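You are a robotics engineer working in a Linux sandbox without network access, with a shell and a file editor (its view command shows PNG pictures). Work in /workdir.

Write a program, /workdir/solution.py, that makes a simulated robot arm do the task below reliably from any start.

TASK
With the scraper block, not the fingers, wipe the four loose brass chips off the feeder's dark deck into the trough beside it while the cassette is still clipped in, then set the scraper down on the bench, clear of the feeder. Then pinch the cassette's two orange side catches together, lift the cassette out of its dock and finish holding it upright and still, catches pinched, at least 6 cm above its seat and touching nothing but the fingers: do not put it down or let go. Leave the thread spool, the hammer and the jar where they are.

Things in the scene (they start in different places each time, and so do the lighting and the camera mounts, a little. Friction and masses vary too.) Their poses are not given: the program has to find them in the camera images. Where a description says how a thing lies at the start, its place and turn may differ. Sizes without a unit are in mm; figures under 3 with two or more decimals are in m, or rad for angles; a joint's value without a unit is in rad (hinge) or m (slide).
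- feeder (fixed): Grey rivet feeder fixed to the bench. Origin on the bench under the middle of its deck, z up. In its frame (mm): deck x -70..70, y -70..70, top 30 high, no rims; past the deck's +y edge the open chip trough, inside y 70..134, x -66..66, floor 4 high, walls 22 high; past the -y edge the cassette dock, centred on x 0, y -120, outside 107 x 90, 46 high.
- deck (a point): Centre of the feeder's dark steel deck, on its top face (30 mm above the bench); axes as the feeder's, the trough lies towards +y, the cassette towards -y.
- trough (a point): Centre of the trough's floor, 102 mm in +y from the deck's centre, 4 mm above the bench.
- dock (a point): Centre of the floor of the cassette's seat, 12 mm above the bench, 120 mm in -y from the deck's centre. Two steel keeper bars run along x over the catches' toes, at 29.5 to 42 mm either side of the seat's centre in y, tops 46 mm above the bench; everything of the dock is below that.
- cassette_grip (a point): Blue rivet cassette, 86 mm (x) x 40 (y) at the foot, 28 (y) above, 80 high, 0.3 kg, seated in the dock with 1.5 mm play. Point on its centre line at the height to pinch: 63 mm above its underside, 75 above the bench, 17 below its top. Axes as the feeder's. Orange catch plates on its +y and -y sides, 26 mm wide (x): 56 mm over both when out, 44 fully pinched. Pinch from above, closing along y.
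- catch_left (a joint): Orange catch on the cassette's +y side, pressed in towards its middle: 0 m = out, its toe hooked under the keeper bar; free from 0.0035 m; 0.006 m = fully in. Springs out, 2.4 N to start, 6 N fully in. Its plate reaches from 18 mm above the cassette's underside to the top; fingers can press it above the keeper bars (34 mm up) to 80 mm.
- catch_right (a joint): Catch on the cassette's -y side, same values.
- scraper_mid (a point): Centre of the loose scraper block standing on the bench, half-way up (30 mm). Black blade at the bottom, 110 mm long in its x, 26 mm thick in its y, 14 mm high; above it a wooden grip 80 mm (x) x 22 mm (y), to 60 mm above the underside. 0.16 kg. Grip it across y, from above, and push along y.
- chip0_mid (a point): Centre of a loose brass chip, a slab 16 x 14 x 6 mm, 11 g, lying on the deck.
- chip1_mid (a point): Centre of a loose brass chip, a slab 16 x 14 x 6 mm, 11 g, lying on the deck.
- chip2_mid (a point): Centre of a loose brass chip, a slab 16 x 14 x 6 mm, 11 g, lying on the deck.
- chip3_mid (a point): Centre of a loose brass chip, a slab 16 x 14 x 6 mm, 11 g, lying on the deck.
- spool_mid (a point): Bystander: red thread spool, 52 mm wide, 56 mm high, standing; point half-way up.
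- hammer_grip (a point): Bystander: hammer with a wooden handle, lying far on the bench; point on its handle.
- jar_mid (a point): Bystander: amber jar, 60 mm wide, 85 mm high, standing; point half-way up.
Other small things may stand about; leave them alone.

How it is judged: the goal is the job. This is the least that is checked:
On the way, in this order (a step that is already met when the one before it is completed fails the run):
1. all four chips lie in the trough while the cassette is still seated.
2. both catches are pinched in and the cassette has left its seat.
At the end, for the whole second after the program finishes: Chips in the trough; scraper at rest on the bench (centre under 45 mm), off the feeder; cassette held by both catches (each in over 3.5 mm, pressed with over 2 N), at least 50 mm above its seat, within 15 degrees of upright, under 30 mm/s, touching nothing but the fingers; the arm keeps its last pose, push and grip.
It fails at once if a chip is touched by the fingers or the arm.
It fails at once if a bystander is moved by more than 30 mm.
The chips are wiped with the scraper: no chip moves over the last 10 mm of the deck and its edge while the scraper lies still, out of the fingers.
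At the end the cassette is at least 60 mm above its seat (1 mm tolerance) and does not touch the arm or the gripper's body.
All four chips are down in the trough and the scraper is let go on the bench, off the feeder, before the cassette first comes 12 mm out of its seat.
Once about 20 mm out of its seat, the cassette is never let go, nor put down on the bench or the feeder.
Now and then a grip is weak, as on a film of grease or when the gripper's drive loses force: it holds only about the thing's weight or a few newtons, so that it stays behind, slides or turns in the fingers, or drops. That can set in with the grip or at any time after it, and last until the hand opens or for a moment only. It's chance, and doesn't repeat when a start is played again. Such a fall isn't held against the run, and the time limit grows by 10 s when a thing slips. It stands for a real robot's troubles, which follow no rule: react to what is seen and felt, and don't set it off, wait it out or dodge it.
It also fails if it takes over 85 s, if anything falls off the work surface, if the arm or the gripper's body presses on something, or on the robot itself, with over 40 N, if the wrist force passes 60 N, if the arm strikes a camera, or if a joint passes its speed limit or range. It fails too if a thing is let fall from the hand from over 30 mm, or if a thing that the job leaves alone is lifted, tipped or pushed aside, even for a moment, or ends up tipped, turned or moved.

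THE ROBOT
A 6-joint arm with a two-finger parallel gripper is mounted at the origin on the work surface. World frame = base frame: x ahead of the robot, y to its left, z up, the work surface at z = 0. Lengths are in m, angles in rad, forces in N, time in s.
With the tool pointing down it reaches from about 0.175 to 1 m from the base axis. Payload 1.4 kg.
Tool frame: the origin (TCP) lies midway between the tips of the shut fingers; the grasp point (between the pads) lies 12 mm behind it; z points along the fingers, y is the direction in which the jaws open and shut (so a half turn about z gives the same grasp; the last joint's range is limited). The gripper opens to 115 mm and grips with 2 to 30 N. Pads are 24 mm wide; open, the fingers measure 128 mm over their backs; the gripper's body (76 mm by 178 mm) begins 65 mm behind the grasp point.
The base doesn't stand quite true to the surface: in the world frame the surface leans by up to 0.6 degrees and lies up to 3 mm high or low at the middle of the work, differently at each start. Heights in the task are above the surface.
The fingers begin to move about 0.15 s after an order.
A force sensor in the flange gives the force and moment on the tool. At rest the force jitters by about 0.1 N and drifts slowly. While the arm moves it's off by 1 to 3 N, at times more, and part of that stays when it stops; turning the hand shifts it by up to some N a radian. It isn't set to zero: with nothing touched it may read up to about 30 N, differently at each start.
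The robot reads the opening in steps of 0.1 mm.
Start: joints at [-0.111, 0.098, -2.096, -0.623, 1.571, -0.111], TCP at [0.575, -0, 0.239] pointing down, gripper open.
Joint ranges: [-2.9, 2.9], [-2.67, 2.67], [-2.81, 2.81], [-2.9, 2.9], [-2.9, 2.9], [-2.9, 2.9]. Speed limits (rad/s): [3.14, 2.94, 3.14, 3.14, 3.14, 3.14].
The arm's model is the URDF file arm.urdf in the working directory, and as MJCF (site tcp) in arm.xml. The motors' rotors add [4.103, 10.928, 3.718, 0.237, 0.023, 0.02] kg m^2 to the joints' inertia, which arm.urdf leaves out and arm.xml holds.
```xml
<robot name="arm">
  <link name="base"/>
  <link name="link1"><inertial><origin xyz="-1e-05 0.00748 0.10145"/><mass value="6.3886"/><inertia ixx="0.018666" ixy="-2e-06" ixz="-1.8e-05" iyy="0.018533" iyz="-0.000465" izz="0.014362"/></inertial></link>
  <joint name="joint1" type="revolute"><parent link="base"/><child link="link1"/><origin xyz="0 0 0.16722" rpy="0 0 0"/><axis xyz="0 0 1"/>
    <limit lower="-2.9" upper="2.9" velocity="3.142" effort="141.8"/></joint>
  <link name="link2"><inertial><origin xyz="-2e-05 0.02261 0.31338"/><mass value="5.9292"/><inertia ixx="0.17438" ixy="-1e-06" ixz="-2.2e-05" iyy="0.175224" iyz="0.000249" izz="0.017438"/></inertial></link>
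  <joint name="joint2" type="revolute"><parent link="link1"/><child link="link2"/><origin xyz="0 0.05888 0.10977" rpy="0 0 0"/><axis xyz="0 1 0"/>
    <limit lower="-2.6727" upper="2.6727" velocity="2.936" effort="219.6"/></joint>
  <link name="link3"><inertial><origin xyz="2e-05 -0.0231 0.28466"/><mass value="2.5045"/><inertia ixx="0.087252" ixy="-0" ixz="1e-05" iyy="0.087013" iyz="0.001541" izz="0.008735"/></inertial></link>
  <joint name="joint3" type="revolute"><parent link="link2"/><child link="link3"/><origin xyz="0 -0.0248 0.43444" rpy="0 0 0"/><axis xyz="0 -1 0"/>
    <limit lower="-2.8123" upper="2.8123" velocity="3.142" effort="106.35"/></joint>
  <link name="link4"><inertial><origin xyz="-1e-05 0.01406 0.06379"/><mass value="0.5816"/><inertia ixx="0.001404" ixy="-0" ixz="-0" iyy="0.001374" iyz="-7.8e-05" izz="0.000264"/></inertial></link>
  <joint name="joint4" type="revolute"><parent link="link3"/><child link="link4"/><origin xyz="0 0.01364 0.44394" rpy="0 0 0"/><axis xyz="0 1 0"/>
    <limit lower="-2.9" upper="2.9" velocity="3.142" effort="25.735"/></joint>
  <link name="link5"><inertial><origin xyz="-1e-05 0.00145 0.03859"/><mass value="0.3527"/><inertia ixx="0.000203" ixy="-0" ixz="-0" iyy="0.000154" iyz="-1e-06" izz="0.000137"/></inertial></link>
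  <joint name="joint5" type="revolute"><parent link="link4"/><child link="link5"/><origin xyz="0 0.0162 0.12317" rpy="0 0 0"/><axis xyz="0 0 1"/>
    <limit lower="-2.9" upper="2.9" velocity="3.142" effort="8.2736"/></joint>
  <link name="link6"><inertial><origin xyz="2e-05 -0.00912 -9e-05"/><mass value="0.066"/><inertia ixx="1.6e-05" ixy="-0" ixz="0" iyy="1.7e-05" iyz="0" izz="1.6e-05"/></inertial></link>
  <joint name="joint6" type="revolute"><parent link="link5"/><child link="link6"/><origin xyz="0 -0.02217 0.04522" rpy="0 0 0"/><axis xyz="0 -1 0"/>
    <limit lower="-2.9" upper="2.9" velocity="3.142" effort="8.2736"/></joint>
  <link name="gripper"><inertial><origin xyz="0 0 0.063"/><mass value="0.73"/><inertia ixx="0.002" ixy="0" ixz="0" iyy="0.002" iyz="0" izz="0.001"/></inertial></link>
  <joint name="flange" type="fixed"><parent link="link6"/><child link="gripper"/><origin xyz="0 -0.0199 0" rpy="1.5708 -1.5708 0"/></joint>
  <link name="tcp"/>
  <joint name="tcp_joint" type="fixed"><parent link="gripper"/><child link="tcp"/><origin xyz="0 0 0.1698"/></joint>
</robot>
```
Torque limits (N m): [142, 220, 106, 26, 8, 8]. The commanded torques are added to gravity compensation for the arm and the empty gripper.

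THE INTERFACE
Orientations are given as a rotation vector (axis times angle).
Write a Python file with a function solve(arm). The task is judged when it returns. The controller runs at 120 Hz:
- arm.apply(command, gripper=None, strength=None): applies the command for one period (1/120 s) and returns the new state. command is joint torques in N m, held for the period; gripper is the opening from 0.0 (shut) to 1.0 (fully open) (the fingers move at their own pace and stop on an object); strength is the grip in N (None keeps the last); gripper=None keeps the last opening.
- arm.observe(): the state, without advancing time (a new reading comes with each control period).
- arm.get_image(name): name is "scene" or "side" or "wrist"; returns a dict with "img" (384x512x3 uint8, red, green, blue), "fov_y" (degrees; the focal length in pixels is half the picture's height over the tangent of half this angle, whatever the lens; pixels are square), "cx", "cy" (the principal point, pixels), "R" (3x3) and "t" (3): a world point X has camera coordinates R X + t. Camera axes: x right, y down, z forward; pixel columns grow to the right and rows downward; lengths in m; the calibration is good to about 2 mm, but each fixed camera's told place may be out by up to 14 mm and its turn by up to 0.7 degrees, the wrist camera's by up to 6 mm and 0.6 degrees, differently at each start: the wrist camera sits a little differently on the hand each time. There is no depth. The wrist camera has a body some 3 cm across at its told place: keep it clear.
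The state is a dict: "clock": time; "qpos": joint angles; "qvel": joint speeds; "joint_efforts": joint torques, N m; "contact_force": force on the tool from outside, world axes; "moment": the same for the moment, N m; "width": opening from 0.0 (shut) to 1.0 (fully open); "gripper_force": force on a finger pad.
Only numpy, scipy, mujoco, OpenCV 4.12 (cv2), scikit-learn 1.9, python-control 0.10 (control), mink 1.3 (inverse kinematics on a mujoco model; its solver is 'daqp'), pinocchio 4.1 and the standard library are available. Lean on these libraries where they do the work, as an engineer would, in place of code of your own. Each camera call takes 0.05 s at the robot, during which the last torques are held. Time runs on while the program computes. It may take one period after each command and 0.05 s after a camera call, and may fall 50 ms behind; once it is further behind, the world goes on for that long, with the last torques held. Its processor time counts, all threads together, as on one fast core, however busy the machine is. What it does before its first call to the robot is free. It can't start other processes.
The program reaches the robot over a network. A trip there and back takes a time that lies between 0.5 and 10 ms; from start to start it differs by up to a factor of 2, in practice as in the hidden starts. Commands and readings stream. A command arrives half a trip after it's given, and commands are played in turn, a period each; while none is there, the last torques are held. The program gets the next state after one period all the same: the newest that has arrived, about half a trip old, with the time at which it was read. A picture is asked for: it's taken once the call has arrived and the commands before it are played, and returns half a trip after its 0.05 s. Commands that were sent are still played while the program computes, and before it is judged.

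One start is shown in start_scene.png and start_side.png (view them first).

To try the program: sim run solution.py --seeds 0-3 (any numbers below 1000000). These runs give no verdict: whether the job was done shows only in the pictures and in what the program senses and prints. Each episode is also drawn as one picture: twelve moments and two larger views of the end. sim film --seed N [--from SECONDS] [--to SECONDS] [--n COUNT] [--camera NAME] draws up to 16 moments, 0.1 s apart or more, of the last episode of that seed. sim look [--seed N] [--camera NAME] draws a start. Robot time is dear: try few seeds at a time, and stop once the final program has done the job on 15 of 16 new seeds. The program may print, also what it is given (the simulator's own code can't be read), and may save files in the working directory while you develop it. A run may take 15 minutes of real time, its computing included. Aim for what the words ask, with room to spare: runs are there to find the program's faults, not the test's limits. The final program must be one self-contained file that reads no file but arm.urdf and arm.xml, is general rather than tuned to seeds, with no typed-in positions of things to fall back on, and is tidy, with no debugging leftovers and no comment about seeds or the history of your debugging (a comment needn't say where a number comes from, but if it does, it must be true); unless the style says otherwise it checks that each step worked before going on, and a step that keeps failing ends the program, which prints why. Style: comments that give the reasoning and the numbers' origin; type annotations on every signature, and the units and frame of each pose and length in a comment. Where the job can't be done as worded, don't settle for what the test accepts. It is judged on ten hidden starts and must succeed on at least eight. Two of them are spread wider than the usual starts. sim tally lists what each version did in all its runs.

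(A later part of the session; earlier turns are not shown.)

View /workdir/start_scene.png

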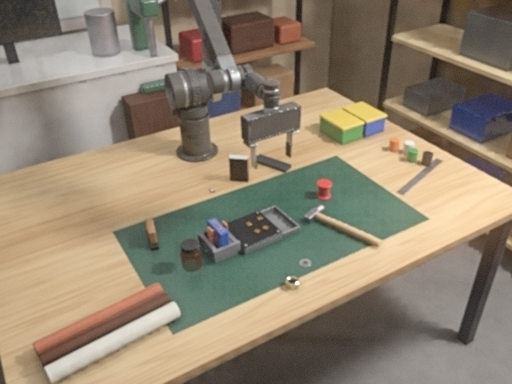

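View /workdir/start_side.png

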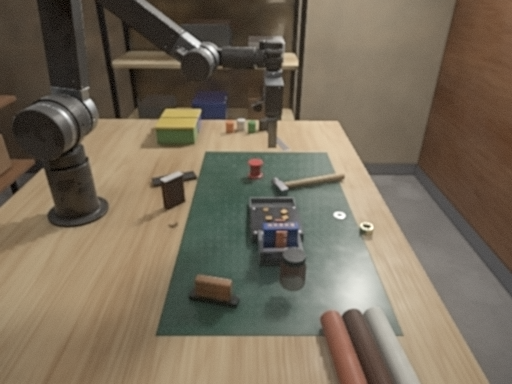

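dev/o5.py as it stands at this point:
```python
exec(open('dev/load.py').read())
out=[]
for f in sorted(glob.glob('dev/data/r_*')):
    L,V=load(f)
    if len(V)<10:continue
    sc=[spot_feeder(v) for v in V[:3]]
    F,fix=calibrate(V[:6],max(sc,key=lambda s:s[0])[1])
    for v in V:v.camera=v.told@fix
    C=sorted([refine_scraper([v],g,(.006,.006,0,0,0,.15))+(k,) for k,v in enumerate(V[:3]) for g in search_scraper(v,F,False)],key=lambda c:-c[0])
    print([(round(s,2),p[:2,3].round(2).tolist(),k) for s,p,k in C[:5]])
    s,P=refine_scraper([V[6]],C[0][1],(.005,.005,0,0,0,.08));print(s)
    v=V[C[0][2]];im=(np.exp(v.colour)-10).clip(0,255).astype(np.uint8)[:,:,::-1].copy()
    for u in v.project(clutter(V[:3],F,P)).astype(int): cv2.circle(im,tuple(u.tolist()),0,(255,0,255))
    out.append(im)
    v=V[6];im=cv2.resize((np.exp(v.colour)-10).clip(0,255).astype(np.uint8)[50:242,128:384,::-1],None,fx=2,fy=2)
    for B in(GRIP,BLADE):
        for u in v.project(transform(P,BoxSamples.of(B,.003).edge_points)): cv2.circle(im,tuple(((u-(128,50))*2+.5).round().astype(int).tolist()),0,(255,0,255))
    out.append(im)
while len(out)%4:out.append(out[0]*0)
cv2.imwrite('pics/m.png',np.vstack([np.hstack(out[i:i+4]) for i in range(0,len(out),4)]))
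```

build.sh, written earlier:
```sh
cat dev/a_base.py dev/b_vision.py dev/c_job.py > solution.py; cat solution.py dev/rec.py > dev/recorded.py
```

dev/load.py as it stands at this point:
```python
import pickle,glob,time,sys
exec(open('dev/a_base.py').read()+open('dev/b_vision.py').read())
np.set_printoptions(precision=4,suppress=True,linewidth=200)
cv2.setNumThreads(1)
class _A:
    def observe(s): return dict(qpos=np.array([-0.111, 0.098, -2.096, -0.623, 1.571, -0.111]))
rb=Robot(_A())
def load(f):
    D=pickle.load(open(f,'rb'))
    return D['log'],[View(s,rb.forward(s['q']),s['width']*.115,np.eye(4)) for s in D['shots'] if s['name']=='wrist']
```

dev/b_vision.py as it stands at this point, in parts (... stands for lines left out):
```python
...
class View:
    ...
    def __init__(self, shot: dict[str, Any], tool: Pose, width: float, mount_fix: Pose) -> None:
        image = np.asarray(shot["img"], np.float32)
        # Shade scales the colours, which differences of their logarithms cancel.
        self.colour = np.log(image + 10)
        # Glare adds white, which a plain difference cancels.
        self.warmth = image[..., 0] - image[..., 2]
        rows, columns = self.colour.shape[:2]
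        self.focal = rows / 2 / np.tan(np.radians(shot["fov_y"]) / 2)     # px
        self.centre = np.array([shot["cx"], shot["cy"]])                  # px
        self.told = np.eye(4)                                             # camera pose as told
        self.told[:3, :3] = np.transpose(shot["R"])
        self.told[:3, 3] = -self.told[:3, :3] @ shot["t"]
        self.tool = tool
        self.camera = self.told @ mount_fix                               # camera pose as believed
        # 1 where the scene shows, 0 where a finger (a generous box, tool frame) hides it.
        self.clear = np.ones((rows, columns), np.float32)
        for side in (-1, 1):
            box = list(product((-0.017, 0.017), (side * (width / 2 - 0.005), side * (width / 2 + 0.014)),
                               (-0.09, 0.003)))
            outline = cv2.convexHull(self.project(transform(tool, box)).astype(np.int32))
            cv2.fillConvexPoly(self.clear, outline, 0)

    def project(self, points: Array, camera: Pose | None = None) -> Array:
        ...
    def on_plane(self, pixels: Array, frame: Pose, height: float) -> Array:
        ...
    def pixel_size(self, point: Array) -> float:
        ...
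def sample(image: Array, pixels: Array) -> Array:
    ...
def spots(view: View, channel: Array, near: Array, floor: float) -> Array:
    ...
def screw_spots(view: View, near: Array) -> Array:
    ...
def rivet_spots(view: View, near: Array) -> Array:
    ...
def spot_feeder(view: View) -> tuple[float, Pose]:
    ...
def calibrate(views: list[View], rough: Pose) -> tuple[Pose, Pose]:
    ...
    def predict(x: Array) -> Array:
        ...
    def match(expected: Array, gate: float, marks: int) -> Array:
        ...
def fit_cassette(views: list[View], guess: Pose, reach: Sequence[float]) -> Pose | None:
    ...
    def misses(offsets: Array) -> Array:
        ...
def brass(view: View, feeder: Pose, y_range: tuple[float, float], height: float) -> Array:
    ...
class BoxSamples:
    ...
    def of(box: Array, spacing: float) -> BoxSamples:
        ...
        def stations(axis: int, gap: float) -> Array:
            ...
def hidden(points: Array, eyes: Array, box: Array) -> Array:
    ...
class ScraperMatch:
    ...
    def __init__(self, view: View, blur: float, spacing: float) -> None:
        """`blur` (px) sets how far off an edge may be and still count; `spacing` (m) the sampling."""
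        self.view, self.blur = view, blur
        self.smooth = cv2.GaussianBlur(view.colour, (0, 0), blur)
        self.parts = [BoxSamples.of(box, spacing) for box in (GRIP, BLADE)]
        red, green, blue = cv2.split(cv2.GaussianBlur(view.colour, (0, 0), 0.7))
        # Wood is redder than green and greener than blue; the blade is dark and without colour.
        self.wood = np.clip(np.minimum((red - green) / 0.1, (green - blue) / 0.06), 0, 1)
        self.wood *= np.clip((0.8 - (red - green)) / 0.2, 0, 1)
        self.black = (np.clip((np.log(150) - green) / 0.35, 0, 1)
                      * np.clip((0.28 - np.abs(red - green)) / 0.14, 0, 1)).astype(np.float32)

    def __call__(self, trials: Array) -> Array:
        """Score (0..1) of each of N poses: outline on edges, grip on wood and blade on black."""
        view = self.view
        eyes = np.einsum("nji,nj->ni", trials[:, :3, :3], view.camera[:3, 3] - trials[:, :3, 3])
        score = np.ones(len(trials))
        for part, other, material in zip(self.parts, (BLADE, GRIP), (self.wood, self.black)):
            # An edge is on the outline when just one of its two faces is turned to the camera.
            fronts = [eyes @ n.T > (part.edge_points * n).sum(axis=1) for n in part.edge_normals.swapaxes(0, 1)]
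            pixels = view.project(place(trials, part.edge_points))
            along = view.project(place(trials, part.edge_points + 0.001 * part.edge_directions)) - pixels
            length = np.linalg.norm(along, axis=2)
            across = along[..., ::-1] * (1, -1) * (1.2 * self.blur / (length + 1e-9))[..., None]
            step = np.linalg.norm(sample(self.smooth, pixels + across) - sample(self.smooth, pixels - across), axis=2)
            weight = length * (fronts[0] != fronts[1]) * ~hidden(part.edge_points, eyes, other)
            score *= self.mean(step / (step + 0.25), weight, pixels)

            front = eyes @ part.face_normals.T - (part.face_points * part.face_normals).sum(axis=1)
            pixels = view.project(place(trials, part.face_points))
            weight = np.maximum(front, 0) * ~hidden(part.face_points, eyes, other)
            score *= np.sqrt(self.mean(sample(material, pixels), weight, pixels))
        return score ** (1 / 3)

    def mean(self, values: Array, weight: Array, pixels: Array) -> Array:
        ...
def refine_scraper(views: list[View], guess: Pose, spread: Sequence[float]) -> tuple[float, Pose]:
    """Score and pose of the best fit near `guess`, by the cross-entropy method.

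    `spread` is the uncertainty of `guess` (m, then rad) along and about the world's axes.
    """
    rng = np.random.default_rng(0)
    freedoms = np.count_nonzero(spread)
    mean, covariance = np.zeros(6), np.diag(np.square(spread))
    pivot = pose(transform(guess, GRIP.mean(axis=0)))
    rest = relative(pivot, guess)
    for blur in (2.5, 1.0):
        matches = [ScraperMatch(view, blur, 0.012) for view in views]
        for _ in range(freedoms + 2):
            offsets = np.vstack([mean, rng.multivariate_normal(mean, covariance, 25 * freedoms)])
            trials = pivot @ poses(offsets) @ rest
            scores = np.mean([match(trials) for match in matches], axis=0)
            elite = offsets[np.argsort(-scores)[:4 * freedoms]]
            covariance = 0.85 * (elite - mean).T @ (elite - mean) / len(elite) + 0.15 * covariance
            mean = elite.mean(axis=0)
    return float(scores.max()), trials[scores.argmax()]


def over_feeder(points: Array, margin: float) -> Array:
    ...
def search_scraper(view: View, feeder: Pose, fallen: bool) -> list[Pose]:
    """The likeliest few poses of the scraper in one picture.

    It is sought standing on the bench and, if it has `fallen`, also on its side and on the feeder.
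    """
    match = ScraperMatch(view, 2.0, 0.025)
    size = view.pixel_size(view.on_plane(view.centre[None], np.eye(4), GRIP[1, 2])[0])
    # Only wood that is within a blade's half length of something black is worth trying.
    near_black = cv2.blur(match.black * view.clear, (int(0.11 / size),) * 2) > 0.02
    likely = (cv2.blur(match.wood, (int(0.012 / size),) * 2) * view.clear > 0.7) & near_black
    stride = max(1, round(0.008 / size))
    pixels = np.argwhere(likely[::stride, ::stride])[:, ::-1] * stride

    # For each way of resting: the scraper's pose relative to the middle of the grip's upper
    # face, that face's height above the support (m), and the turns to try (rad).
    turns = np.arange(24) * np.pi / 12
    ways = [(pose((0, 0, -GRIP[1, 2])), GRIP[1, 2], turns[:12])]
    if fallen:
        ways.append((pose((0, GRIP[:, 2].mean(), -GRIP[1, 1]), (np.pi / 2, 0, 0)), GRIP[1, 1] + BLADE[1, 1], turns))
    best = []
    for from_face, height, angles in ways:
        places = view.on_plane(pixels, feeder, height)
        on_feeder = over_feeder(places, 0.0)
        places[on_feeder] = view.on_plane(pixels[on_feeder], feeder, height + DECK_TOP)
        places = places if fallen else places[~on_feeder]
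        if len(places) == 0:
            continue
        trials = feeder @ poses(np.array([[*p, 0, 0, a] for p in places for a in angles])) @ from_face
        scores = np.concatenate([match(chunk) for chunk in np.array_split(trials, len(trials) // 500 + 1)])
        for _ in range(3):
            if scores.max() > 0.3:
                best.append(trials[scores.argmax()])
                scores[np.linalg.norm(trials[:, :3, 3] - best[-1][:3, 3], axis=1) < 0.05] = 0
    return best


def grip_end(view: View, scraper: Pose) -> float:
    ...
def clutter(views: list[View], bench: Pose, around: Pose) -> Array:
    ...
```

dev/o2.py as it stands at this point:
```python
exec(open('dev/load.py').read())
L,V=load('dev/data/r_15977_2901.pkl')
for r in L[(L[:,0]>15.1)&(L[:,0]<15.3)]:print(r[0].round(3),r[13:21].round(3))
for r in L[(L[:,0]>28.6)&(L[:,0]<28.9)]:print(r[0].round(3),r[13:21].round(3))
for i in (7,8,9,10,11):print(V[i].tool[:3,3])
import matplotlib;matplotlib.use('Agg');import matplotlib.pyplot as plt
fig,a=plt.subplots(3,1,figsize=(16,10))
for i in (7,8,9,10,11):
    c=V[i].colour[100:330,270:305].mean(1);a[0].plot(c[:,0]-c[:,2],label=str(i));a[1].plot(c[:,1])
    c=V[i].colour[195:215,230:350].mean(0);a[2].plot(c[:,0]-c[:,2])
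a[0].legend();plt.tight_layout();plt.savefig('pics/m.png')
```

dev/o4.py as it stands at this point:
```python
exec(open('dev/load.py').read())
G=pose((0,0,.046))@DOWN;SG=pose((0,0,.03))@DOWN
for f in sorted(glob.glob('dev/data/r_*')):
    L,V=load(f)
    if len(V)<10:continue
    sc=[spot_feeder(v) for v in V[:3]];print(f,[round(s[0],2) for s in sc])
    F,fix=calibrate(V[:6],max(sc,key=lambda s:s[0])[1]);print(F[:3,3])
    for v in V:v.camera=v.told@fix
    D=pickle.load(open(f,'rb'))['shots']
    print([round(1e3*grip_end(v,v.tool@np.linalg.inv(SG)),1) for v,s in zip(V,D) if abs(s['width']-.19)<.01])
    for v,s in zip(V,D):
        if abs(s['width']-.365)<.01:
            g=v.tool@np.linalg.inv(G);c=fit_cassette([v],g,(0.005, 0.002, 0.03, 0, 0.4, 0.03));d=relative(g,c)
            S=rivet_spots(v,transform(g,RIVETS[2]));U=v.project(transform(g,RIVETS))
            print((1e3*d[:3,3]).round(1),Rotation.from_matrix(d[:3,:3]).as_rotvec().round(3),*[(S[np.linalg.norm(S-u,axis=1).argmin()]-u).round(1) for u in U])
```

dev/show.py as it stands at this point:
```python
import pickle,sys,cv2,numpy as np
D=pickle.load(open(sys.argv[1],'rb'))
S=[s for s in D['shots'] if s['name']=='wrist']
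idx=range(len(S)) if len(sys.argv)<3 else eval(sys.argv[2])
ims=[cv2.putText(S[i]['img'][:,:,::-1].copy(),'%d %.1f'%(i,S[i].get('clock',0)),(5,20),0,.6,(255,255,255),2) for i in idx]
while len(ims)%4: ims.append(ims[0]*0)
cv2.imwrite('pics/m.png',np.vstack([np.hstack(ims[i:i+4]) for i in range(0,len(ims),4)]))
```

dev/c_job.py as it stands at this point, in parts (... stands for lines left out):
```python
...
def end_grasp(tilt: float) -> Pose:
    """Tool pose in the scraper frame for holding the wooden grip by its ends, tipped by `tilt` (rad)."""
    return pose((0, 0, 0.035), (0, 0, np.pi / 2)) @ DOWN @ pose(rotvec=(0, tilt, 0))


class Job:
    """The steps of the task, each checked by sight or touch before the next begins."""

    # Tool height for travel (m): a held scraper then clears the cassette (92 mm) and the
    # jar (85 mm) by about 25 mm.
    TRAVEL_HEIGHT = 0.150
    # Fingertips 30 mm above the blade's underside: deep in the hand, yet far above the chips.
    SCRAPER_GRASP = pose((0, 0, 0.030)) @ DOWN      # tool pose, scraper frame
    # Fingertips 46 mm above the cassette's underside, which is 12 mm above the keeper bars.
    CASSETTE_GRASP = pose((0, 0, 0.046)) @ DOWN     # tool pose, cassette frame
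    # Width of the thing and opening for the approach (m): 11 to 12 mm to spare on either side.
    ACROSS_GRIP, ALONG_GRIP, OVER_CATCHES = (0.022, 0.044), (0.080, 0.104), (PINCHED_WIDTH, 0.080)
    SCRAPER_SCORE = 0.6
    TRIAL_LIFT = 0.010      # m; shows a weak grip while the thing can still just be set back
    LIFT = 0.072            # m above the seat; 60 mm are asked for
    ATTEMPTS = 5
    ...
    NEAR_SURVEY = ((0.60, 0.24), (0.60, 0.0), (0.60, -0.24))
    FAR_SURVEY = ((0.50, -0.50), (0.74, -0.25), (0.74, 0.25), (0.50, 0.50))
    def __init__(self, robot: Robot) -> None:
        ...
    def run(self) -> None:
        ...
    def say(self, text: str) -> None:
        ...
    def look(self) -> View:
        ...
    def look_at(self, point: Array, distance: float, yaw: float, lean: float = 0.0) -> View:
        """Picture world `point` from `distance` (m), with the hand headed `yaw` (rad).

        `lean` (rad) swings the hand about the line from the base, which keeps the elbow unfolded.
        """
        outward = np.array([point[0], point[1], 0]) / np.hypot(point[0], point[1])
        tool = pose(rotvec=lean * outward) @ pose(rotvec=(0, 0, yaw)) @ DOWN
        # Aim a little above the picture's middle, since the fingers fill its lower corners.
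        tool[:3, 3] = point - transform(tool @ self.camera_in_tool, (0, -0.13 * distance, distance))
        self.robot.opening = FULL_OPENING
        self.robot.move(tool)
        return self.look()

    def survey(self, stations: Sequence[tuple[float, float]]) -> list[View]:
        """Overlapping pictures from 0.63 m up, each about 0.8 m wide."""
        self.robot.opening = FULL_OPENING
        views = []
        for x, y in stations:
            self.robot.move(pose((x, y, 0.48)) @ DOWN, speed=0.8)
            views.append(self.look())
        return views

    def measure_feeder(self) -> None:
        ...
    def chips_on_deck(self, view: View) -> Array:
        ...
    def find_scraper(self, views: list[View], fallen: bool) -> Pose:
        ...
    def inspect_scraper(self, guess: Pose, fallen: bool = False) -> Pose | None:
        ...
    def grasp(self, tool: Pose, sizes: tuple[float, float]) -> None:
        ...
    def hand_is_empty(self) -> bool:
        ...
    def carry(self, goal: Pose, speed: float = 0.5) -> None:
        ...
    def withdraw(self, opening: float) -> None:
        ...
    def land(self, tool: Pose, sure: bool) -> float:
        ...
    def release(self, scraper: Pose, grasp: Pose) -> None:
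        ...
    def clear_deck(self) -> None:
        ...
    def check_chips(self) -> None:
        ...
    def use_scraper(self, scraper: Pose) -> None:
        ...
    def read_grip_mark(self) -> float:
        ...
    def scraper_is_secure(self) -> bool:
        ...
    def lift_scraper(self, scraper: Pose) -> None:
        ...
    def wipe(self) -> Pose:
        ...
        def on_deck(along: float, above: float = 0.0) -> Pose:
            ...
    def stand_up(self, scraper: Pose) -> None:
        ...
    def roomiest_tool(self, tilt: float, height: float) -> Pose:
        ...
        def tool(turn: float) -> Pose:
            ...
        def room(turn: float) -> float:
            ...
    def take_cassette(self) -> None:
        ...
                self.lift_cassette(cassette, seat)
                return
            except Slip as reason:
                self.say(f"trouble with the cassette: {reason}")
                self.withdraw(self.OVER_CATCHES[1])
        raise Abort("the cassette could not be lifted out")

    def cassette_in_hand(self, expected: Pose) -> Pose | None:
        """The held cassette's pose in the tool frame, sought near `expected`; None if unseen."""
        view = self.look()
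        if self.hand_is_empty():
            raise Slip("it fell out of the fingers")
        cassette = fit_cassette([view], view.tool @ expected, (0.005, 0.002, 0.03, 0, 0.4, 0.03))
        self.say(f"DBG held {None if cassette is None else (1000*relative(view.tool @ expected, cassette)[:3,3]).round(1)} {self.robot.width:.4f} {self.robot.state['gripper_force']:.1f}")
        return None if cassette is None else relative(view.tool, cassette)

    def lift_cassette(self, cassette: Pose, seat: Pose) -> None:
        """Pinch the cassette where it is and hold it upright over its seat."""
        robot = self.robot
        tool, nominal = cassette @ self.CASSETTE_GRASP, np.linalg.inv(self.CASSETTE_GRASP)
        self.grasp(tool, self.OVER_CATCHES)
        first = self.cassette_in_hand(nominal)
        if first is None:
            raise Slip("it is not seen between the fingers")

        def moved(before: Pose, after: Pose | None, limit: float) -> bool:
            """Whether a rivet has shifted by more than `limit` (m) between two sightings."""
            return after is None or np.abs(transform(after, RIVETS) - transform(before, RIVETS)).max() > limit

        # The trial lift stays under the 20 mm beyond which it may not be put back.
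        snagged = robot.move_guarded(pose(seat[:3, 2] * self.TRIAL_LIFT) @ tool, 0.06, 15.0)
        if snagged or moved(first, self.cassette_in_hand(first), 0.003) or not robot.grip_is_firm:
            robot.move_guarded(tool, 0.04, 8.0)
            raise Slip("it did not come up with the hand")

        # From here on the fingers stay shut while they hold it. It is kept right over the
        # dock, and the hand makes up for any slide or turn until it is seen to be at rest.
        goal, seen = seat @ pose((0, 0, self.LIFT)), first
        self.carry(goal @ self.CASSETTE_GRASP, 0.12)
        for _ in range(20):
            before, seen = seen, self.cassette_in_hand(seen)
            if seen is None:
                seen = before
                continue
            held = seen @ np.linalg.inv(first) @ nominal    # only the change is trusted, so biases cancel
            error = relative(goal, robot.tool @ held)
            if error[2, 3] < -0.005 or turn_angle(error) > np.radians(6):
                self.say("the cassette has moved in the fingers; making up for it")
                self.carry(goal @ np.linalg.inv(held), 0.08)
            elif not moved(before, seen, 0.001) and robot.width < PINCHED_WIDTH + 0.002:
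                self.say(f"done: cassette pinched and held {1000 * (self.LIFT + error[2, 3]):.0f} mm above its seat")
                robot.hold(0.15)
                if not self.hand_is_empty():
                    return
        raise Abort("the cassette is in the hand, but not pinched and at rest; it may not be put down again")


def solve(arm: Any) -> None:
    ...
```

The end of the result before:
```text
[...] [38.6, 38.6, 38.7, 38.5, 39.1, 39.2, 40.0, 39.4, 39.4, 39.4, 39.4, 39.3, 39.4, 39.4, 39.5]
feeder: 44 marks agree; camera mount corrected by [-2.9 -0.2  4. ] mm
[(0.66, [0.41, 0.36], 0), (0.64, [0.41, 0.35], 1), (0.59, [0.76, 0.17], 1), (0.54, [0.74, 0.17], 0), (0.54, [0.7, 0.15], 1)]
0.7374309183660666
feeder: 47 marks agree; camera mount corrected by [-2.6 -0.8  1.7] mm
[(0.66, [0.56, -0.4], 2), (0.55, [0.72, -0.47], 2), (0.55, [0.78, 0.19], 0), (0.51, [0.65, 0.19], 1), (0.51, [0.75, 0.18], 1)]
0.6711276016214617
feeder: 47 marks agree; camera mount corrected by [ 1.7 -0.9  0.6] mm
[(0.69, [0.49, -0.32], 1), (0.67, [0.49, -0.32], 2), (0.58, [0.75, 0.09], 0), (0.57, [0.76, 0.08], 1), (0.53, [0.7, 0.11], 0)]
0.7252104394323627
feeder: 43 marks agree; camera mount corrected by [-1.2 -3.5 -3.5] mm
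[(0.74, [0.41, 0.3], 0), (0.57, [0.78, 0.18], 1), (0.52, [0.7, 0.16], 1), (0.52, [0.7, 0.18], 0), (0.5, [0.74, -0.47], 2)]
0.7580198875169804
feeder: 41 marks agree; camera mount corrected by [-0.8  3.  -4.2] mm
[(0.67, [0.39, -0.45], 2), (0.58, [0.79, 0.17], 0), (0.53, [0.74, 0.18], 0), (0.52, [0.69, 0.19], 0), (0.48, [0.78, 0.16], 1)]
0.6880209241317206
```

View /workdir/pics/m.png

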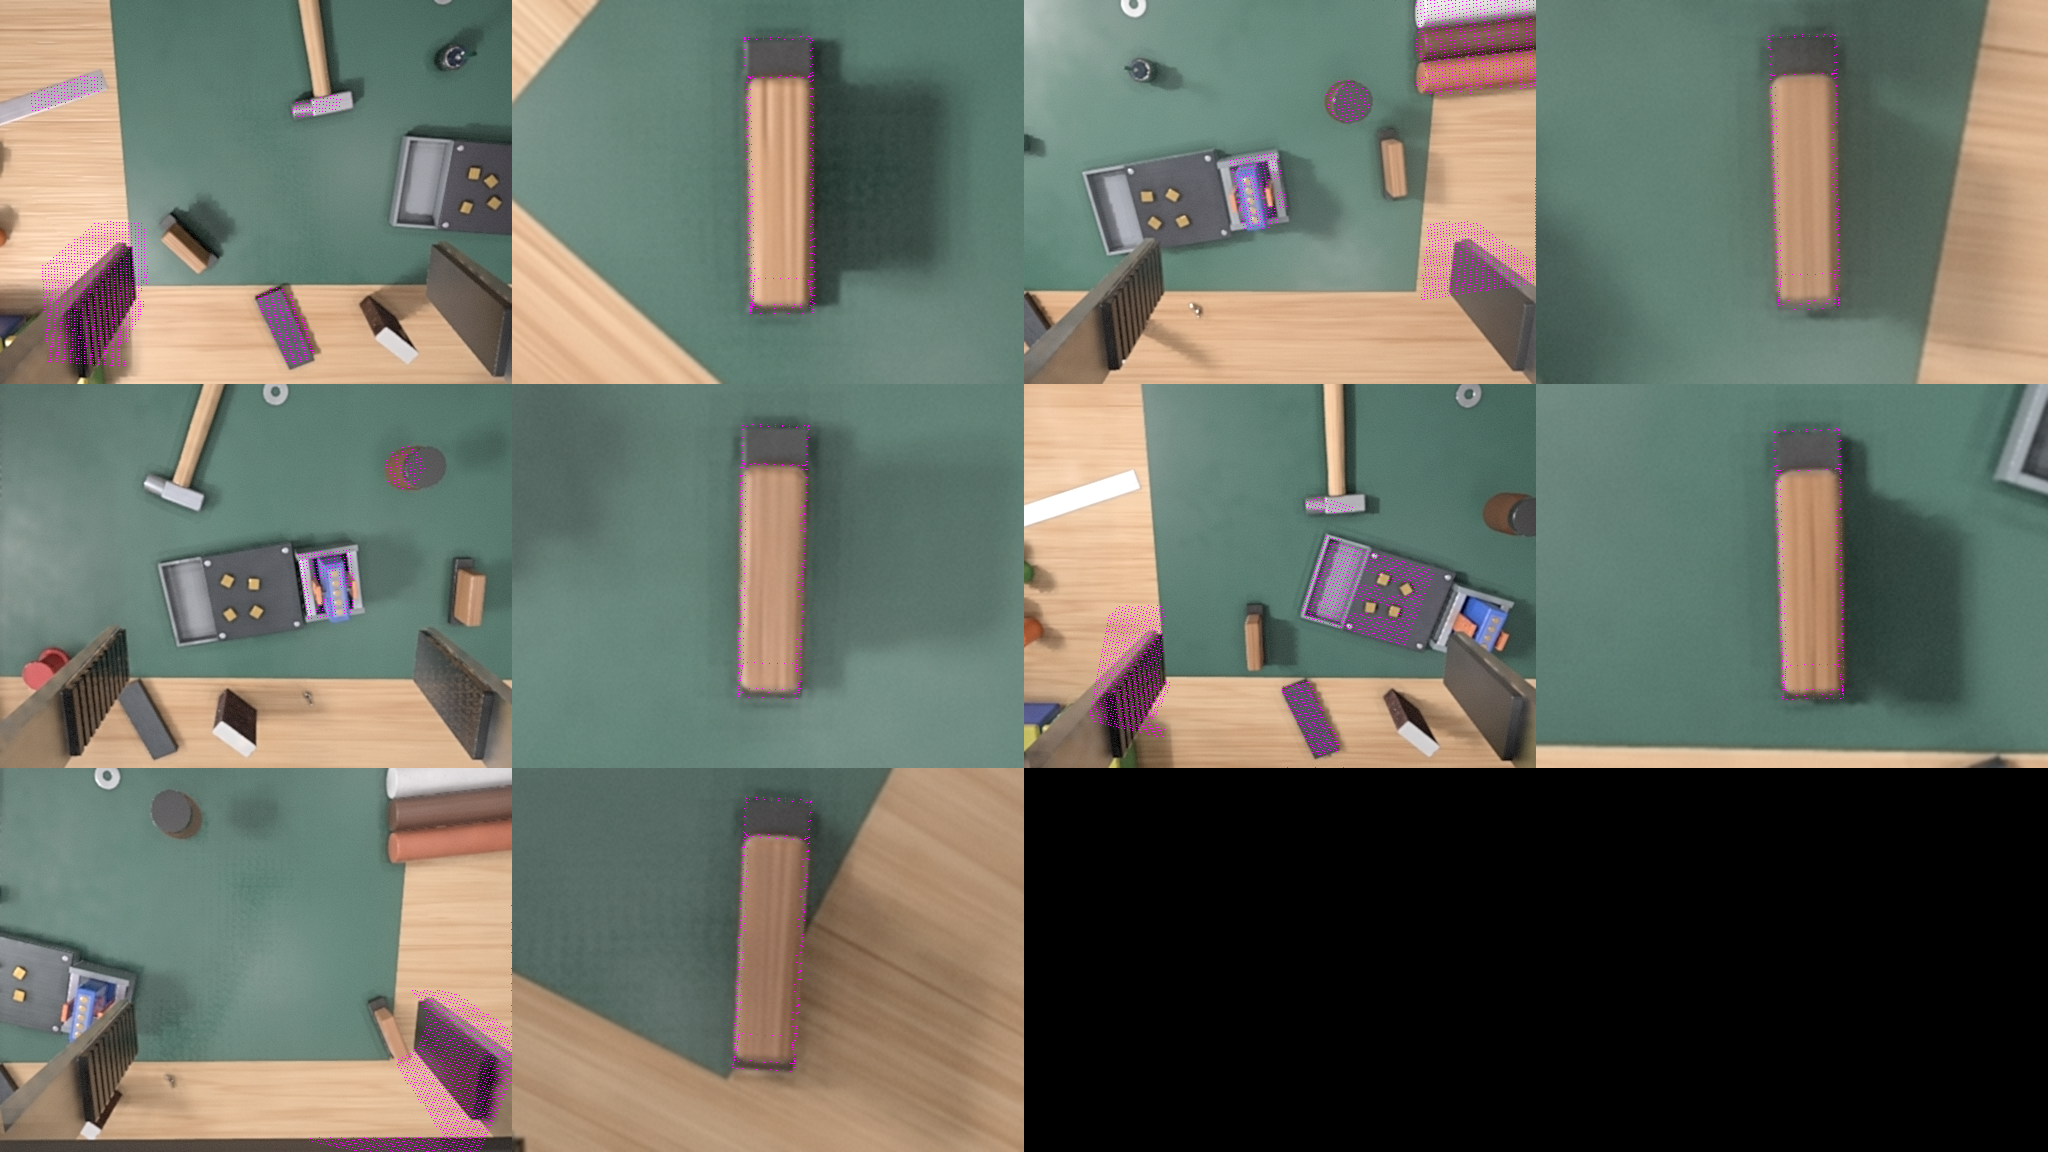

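```bash
cd /workdir; python - <<'E'
b=open('dev/b_vision.py').read()
b=b.replace('''            score *= self.mean(step / (step + 0.25), weight, pixels)
''','''            edge = step / (step + 0.25)
            score *= self.mean(edge, weight, pixels)
            if part.box is GRIP:
                # Both of its ends must show too, or any stretch of the hammer's handle would do.
                for end in GRIP[:, 0]:
                    score *= np.sqrt(self.mean(edge, weight * np.isclose(part.edge_points[:, 0], end), pixels))
''').replace("return score ** (1 / 3)","return score ** (1 / 4)")
b=b.replace("np.clip((0.28 - np.abs(red - green)) / 0.14, 0, 1)","np.clip((0.22 - np.abs(red - green)) / 0.12, 0, 1)")
open('dev/b_vision.py','w').write(b)
E
python dev/o5.py | grep -v feeder
```

```text
[(0.63, [0.41, 0.36], 0), (0.54, [0.73, 0.16], 1), (0.52, [0.42, 0.37], 1), (0.51, [0.73, 0.17], 0), (0.48, [0.69, 0.16], 0)]
0.7182466579492051
[(0.65, [0.55, -0.4], 2), (0.49, [0.74, -0.53], 2), (0.48, [0.74, 0.2], 0), (0.47, [0.74, 0.18], 1), (0.46, [0.71, -0.44], 2)]
0.6482528040425043
[(0.62, [0.49, -0.32], 2), (0.55, [0.75, 0.09], 0), (0.54, [0.49, -0.32], 1), (0.49, [0.71, -0.44], 2), (0.48, [0.75, 0.09], 1)]
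0.7071997920454464
[(0.7, [0.41, 0.3], 0), (0.51, [0.75, 0.18], 0), (0.5, [0.75, 0.17], 1), (0.47, [0.74, -0.53], 2), (0.45, [0.71, -0.44], 2)]
0.7326179401269739
[(0.63, [0.39, -0.45], 2), (0.53, [0.75, 0.18], 0), (0.44, [0.71, -0.44], 2), (0.44, [0.75, 0.17], 1), (0.42, [0.68, 0.19], 1)]
0.685357044141609
```

```bash
cd /workdir; cat > dev/o6.py <<'E'
exec(open('dev/load.py').read())
out=[]
for f in sorted(glob.glob('dev/data/r_*')):
    L,V=load(f)
    if len(V)<10:continue
    sc=[spot_feeder(v) for v in V[:3]]
    F,fix=calibrate(V[:6],max(sc,key=lambda s:s[0])[1])
    for v in V:v.camera=v.told@fix
    C=sorted([refine_scraper([v],g,(.006,.006,0,0,0,.15))+(k,) for k,v in enumerate(V[:3]) for g in search_scraper(v,F,False)],key=lambda c:-c[0])
    for s,P,k in C[:4]:
        v=V[k];m=ScraperMatch(v,1.0,.012);t=[];o=m.mean
        m.mean=lambda *a:(t.append(o(*a)[0]),o(*a))[1];m(P[None]);print(round(s,2),P[:2,3].round(2),np.round(t,2))
        c=v.project(transform(P,(0,0,.03)));im=(np.exp(v.colour)-10).clip(0,255).astype(np.uint8)[:,:,::-1]
        im=cv2.resize(cv2.getRectSubPix(np.ascontiguousarray(im),(91,91),tuple(c.tolist())),None,fx=4,fy=4,interpolation=cv2.INTER_CUBIC)
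        for B in(GRIP,BLADE):
            for u in v.project(transform(P,BoxSamples.of(B,.003).edge_points)): cv2.circle(im,tuple(((u-c+45)*4+1.5).round().astype(int).tolist()),0,(255,0,255))
        out.append(im)
cv2.imwrite('pics/m.png',np.vstack([np.hstack(out[i:i+4]) for i in range(0,len(out),4)]))
E
python dev/o6.py | grep -v feeder
```

View /workdir/pics/m.png

```text
0.63 [0.41 0.36] [0.61 0.59 0.56 1.   0.6  0.59]
0.54 [0.73 0.16] [0.46 0.4  0.93 0.74 0.51 0.5 ]
0.52 [0.42 0.37] [0.45 0.72 0.63 0.88 0.4  0.42]
0.51 [0.73 0.17] [0.52 0.23 0.79 0.92 0.44 0.53]
0.65 [ 0.55 -0.4 ] [0.66 0.67 0.64 1.   0.43 0.96]
0.49 [ 0.74 -0.53] [0.49 0.82 0.4  1.   0.4  0.25]
0.48 [0.74 0.2 ] [0.57 0.73 0.22 0.95 0.42 0.31]
0.47 [0.74 0.18] [0.46 0.65 0.2  0.75 0.4  0.78]
0.62 [ 0.49 -0.32] [0.55 0.44 0.61 0.99 0.57 0.87]
0.55 [0.75 0.09] [0.52 0.84 0.3  0.86 0.56 0.49]
0.54 [ 0.49 -0.32] [0.53 0.29 0.37 0.98 0.53 0.83]
0.49 [ 0.71 -0.44] [0.35 0.37 0.62 1.   0.4  0.69]
0.7 [0.41 0.3 ] [0.66 0.58 0.65 1.   0.64 0.86]
0.51 [0.75 0.18] [0.5  0.3  0.79 0.95 0.4  0.5 ]
0.5 [0.75 0.17] [0.58 0.25 0.84 0.8  0.38 0.51]
0.47 [ 0.74 -0.53] [0.41 0.7  0.37 1.   0.43 0.27]
0.63 [ 0.39 -0.45] [0.57 0.51 0.64 1.   0.51 0.95]
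0.53 [0.75 0.18] [0.6  0.77 0.27 0.95 0.44 0.46]
0.44 [ 0.71 -0.44] [0.32 0.39 0.45 1.   0.36 0.6 ]
0.44 [0.75 0.17] [0.52 0.68 0.2  0.78 0.34 0.4 ]
```

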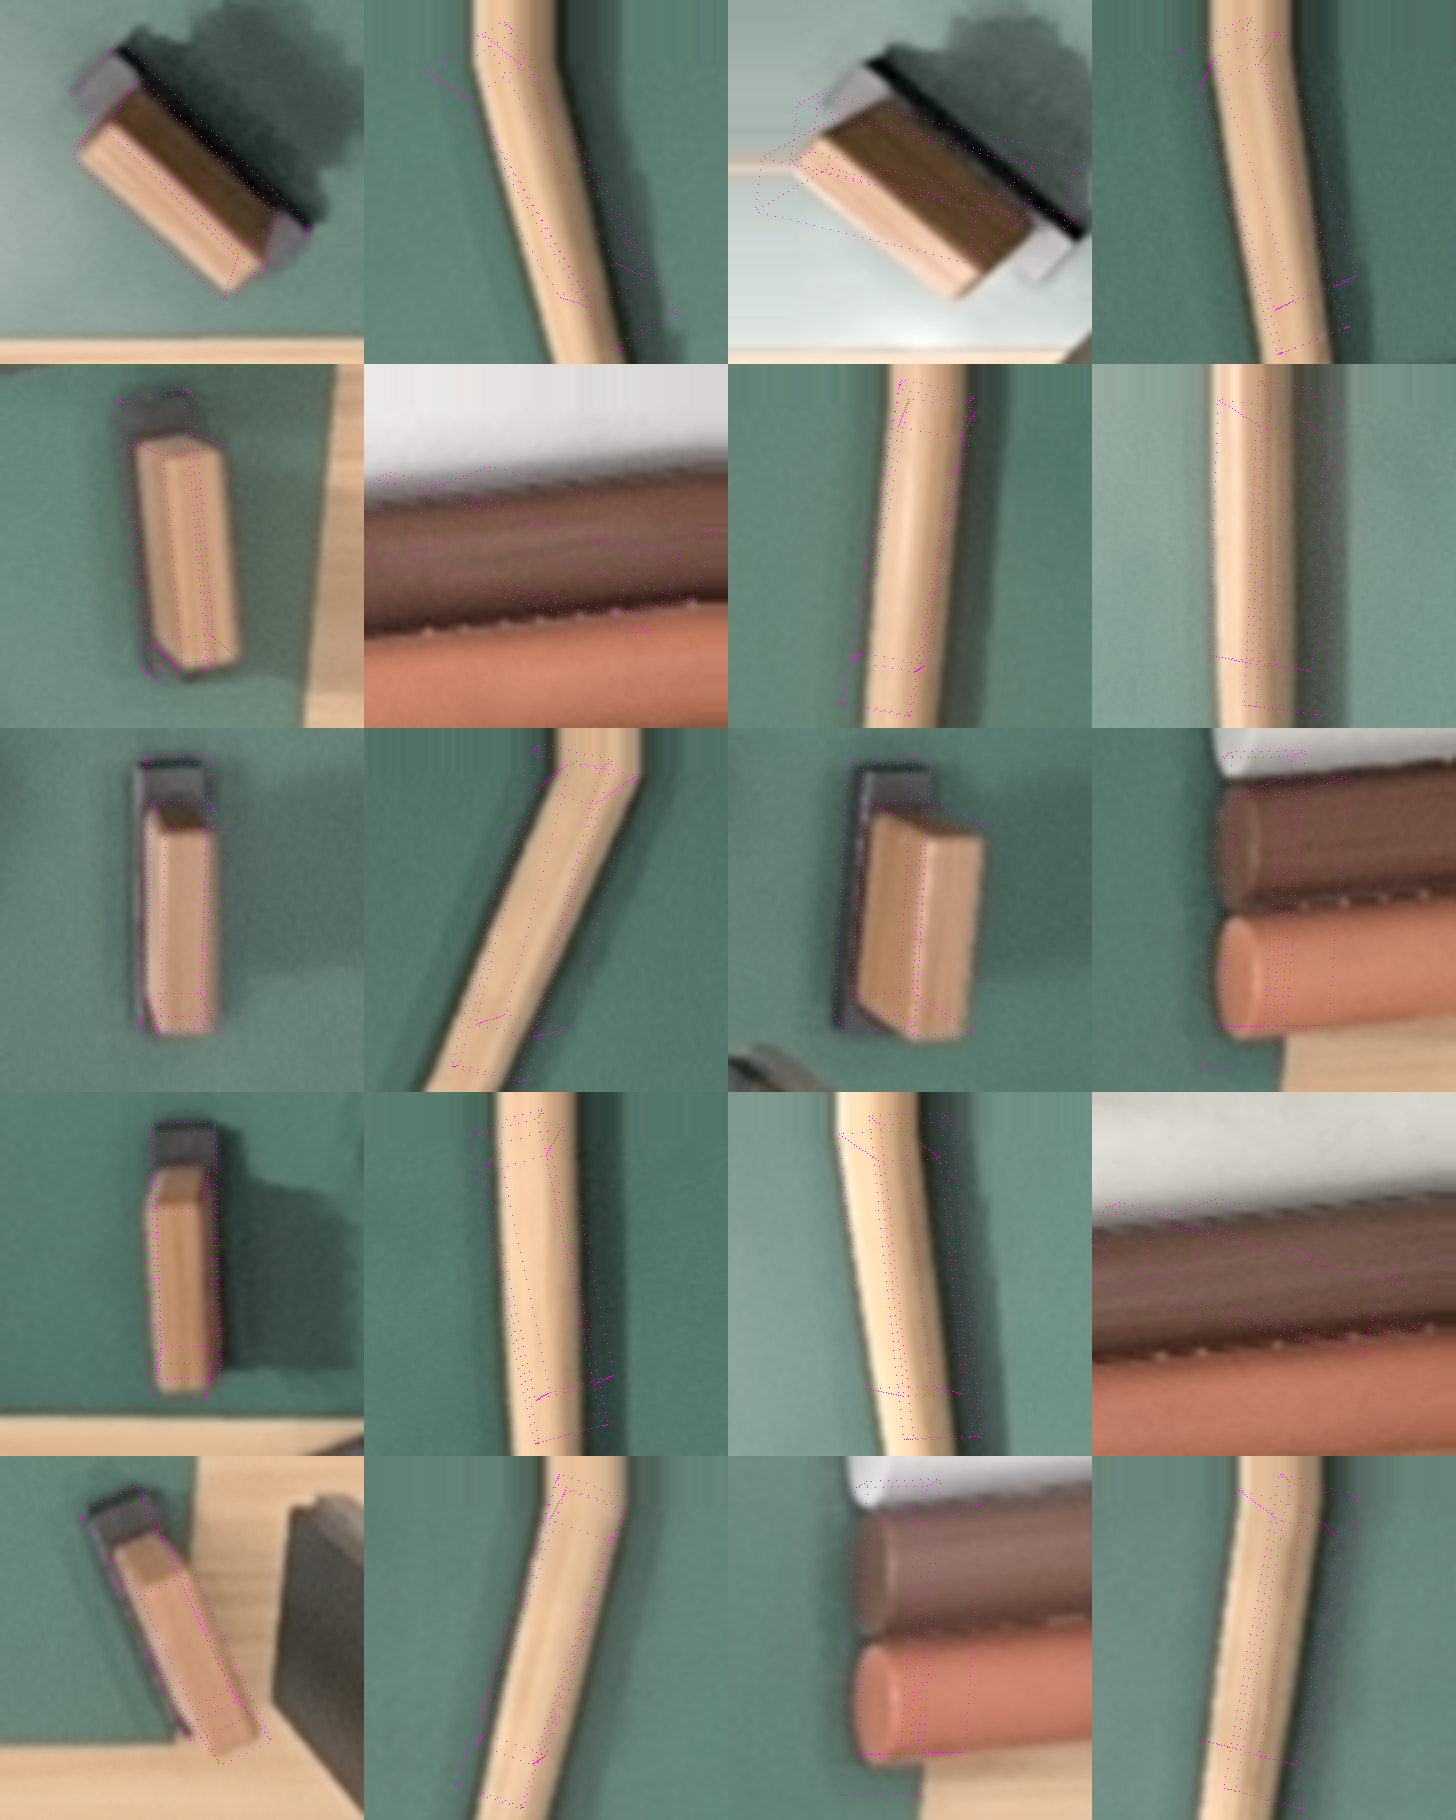

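```bash
cd /workdir; python - <<'E'
b=open('dev/b_vision.py').read()
b=b.replace('''        # 1 where the scene shows, 0 where a finger (a generous box, tool frame) hides it.
        self.clear = np.ones((rows, columns), np.float32)
''','''        # 1 where the scene shows; 0 on the border and where a finger (a generous box, tool frame) is.
        self.clear = np.pad(np.ones((rows - 8, columns - 8), np.float32), 4)
''')
b=b.replace('''        # Wood is redder than green and greener than blue; the blade is dark and without colour.
''','''        # Wood is redder than green and greener than blue, but less red than the spool. The blade
        # is dark and without colour; glare can make it pale, so pale grey counts a little too.
''')
b=b.replace('''        self.black = (np.clip((np.log(150) - green) / 0.35, 0, 1)
                      * np.clip((0.22 - np.abs(red - green)) / 0.12, 0, 1)).astype(np.float32)
''','''        dark, tint = np.clip((float(np.log(150)) - green) / 0.35, 0, 1), np.abs(red - green)
        self.black = np.maximum(dark * np.clip((0.22 - tint) / 0.12, 0, 1), np.clip((0.1 - tint) * 8, 0, 0.4))
''')
b=b.replace("cv2.blur(match.black * view.clear,","cv2.blur((match.black > 0.5) * view.clear,")
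b=b.replace("for blur in (2.5, 1.0):","for blur in (2.0, 1.0):").replace("25 * freedoms","40 * freedoms").replace("[:4 * freedoms]","[:5 * freedoms]")
open('dev/b_vision.py','w').write(b)
c=open('dev/c_job.py').read()
c=c.replace('''        self.robot.opening = FULL_OPENING
        views = []''','''        self.robot.opening = 0.004      # together, the fingers hide least of the bench
        views = []''')
c=c.replace("SCRAPER_SCORE = 0.6","SCRAPER_SCORE = 0.55")
c=c.replace('''        cassette = fit_cassette([view], view.tool @ expected, (0.005''','''        expected = np.linalg.inv(self.CASSETTE_GRASP)
        cassette = fit_cassette([view], view.tool @ expected, (0.005''')
c=c.replace('''cassette_in_hand(self, expected: Pose)''','cassette_in_hand(self)').replace(", sought near `expected`; None if unseen","; None if it is not seen there")
c=c.replace("cassette_in_hand(nominal)","cassette_in_hand()").replace("cassette_in_hand(first)","cassette_in_hand()").replace("cassette_in_hand(seen)","cassette_in_hand()")
c=c.replace("tool, nominal = cassette @ self.CASSETTE_GRASP, np.linalg.inv(self.CASSETTE_GRASP)","tool = cassette @ self.CASSETTE_GRASP")
c=c.replace('''            if seen is None:
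                seen = before
                continue
            held = seen @ np.linalg.inv(first) @ nominal    # only the change is trusted, so biases cancel
            error = relative(goal, robot.tool @ held)''','''            if seen is None:
                seen = before
                continue
            error = relative(goal, robot.tool @ seen)''').replace("goal @ np.linalg.inv(held)","goal @ np.linalg.inv(seen)")
open('dev/c_job.py','w').write(c)
E
python dev/o5.py | grep -v feeder
cat > dev/fault.py <<'E'


# dev only: open the fingers once in mid-carry, to exercise the recovery paths
_F=dict(t0=None,n=0,prev=1,done=set(),until=-1,to=0)
def FAULT(st,g,s):
    if g is None: return g,s
    t=st['clock'];w=st['width']*115
    if g==0 and _F['prev']>0: _F['t0']=t;_F['n']+=1
    _F['prev']=g
    for key,(lo,hi,delay) in PLAN.items():
        if g==0 and key not in _F['done'] and lo<w<hi and st['gripper_force']>20 and t>_F['t0']+delay:
            _F['done'].add(key);_F['until']=t+0.35;_F['to']=(w+(4 if w<30 else 16))/115;print('INJECT',key,round(t,2))
    return (_F['to'],s) if t<_F['until'] else (g,s)
E
sh dev/build.sh; (cat dev/recorded.py dev/fault.py; echo "PLAN={'scraper':(20,24,2.3),'cassette':(40,45,2.0)}") > dev/faulty.py; sim run dev/faulty.py --seeds 1,3
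```

```text
[(0.63, [0.41, 0.36], 0), (0.53, [0.42, 0.37], 1), (0.48, [0.68, 0.16], 0), (0.48, [0.68, 0.14], 1), (0.45, [0.73, -0.47], 2)]
0.7187214819802078
[(0.65, [0.55, -0.4], 2), (0.48, [0.74, -0.53], 2), (0.47, [0.71, -0.44], 2), (0.43, [0.62, 0.21], 0), (0.41, [0.73, 0.19], 0)]
0.6484621804482793
[(0.62, [0.49, -0.32], 2), (0.54, [0.49, -0.32], 1), (0.49, [0.71, -0.44], 2), (0.48, [0.74, 0.09], 0), (0.47, [0.69, 0.11], 0)]
0.707212641301757
[(0.7, [0.41, 0.3], 0), (0.47, [0.75, 0.18], 0), (0.46, [0.74, -0.54], 2), (0.46, [0.68, 0.16], 1), (0.46, [0.69, 0.17], 0)]
0.7325103194424776
[(0.63, [0.39, -0.45], 2), (0.46, [0.74, 0.18], 0), (0.46, [0.68, 0.19], 0), (0.44, [0.71, -0.44], 2), (0.42, [0.68, 0.18], 1)]
0.6857766374075266
seed 1: ran (75.14 s, 2.48 s of it while the program computed)
  peaks (forces smoothed over 0.04 s; joint_speed as a share of its limit): {'wrist_N': 5.99, 'joint_speed': 0.6}
  printed:
    feeder: 49 marks agree; camera mount corrected by [ 3.5 -2.   0.2] mm
      5.9 s  feeder at [ 5.769e-01 -1.890e-02 -5.000e-04] m, yaw 0.270 rad, with 985 mm^2 of brass on its deck
      5.9 s  DBG candidates [(0.61, [0.516, -0.383, 0.001]), (0.43, [0.752, 0.195, -0.002]), (0.43, [0.67, 0.24, -0.002]), (0.43, [0.757, 0.201, -0.002]), (0.41, [0.7, 0.225, -0.002]), (0.39, [0.716, -0.441, -0.001])]
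      8.0 s  scraper at [ 0.5168 -0.3821  0.0006] m, yaw -0.34 rad, match 0.67 DBG [-0.01 -0.    1.  ]
     10.9 s  DBG shift 0.07 25.0
     11.7 s  DBG shift 0.01 25.0
    INJECT scraper 12.11
     12.8 s  trouble with the scraper: it fell out of the fingers
     16.8 s  DBG candidates [(0.66, [0.57, -0.259, 0.013]), (0.65, [0.57, -0.261, 0.013]), (0.53, [0.547, -0.282, 0.0]), (0.49, [0.52, -0.309, 0.013]), (0.47, [0.546, -0.272, 0.0]), (0.46, [0.524, -0.314, 0.013])]
     20.9 s  scraper at [ 0.5695 -0.2603  0.0148] m, yaw -0.82 rad, match 0.62 DBG [-0.03  0.98 -0.17]
     31.5 s  scraper at [ 0.5506 -0.3909  0.0133] m, yaw -1.80 rad, match 0.59 DBG [0.   1.   0.01]
     33.2 s  brass on the deck: 1020 mm^2, in the trough: 0 mm^2
     45.0 s  scraper at [ 5.179e-01 -3.822e-01  5.000e-04] m, yaw -0.47 rad, match 0.67 DBG [-0.01 -0.01  1.  ]
     47.9 s  DBG shift 0.08 25.0
     48.8 s  DBG shift 0.02 25.0
     50.2 s  DBG shift 0.03 25.0
     51.3 s  DBG early 0.2 chips [-0.036 -0.013] [0.034 0.048]
     51.5 s  DBG shift 0.02 25.0
     54.1 s  DBG shift 0.01 25.0
     54.8 s  DBG shift 0.05 25.0
     56.4 s  DBG shift 0.05 25.0
     59.7 s  scraper at [ 0.5169 -0.3822  0.0006] m, yaw -0.34 rad, match 0.67 DBG [-0.01 -0.    1.  ]
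     61.2 s  brass on the deck: 0 mm^2, in the trough: 537 mm^2
     62.2 s  cassette [-0.4 -0.  -0. ] mm off its seat
     64.3 s  DBG held [-0.9 -0.1 -0.6] 0.0422 25.0
     64.8 s  DBG held [-1.2  0.  -0.8] 0.0421 25.0
    INJECT cassette 65.58
     65.9 s  DBG held [-0.8  0.1 -0.5] 0.0568 0.0
     66.1 s  DBG held [ 15.3   0.3 -26. ] 0.0580 0.0
     66.1 s  the cassette has moved in the fingers; making up for it
     66.4 s  trouble with the cassette: it fell out of the fingers
     70.0 s  cassette [ 0.2  0.7 15.1] mm off its seat
     72.2 s  DBG held [-0.7 -0.1 -1.5] 0.0421 25.0
     72.8 s  DBG held [-0.7 -0.1 -1.4] 0.0421 25.0
     73.7 s  DBG held [-0.7 -0.1 -1.4] 0.0421 25.0
     73.7 s  done: cassette pinched and held 71 mm above its seat
    dev/data/r_16865_13349.pkl
seed 3: ran (78.31 s, 2.8 s of it while the program computed)
  peaks (forces smoothed over 0.04 s; joint_speed as a share of its limit): {'wrist_N': 5.31, 'joint_speed': 0.6}
  printed:
    feeder: 47 marks agree; camera mount corrected by [-1.4  0.6  2.3] mm
      5.9 s  feeder at [ 0.5768 -0.0938 -0.0021] m, yaw 0.049 rad, with 1138 mm^2 of brass on its deck
      5.9 s  DBG candidates [(0.62, [0.492, 0.339, -0.002]), (0.62, [0.493, 0.338, -0.002]), (0.48, [0.685, 0.122, -0.001]), (0.47, [0.74, 0.117, -0.0]), (0.46, [0.707, -0.44, -0.002]), (0.46, [0.744, 0.11, -0.0])]
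      8.1 s  scraper at [ 0.4931  0.3363 -0.0016] m, yaw 0.08 rad, match 0.71 DBG [0.01 0.   1.  ]
     11.0 s  DBG shift 0.02 25.0
     11.8 s  DBG shift 0.01 25.0
    INJECT scraper 12.21
     13.0 s  trouble with the scraper: it fell out of the fingers
     17.5 s  DBG candidates [(0.63, [0.479, 0.214, 0.011]), (0.54, [0.581, -0.242, 0.028]), (0.49, [0.685, 0.122, -0.001]), (0.49, [0.588, -0.185, 0.028]), (0.49, [0.469, 0.222, 0.011]), (0.47, [0.214, 0.125, 0.008])]
     22.9 s  scraper at [0.4781 0.2145 0.0149] m, yaw -0.13 rad, match 0.63 DBG [-0.02 -0.97 -0.23]
     24.2 s  brass on the deck: 1070 mm^2, in the trough: 0 mm^2
     34.8 s  scraper at [0.4644 0.3174 0.0111] m, yaw 2.18 rad, match 0.70 DBG [-0.    1.    0.01]
     47.8 s  scraper at [ 0.4927  0.3369 -0.0016] m, yaw 2.17 rad, match 0.72 DBG [-0.   -0.01  1.  ]
     50.7 s  DBG shift 0.01 25.0
     51.6 s  DBG shift 0.03 25.0
     53.5 s  DBG shift 0.29 25.0
     54.6 s  DBG early 0.0 chips [-0.033 -0.012] [0.03  0.056]
     54.8 s  DBG shift 0.28 25.0
     57.4 s  DBG shift 0.30 25.0
     58.1 s  DBG shift 0.26 25.0
     59.9 s  DBG shift 0.14 25.0
     63.1 s  scraper at [ 0.4936  0.3367 -0.0016] m, yaw 0.09 rad, match 0.72 DBG [0.01 0.   1.  ]
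     64.5 s  brass on the deck: 0 mm^2, in the trough: 626 mm^2
     65.4 s  cassette [-0.1 -0.3 -0. ] mm off its seat
     67.5 s  DBG held [0.6 0.1 0.3] 0.0422 25.0
     68.0 s  DBG held [0.3 0.2 0.1] 0.0421 25.0
    INJECT cassette 68.82
     69.2 s  DBG held [-0.2  0.3  0.1] 0.0571 0.0
     69.4 s  DBG held [  0.9   2.5 -63.6] 0.0570 0.0
     69.4 s  the cassette has moved in the fingers; making up for it
     69.6 s  trouble with the cassette: it fell out of the fingers
     73.2 s  cassette [-0.2 -1.3 14. ] mm off its seat
     75.4 s  DBG held [0.1 0.1 0. ] 0.0421 25.0
     75.9 s  DBG held [ 0.   0.2 -0. ] 0.0421 25.0
     76.8 s  DBG held [-0.2  0.1 -0.1] 0.0421 25.0
     76.8 s  done: cassette pinched and held 72 mm above its seat
    dev/data/r_16871_13348.pkl
seed 1 drawn, picture: /workdir/pics/film_13_1.png
seed 3 drawn, picture: /workdir/pics/film_13_3.png
2 run
```

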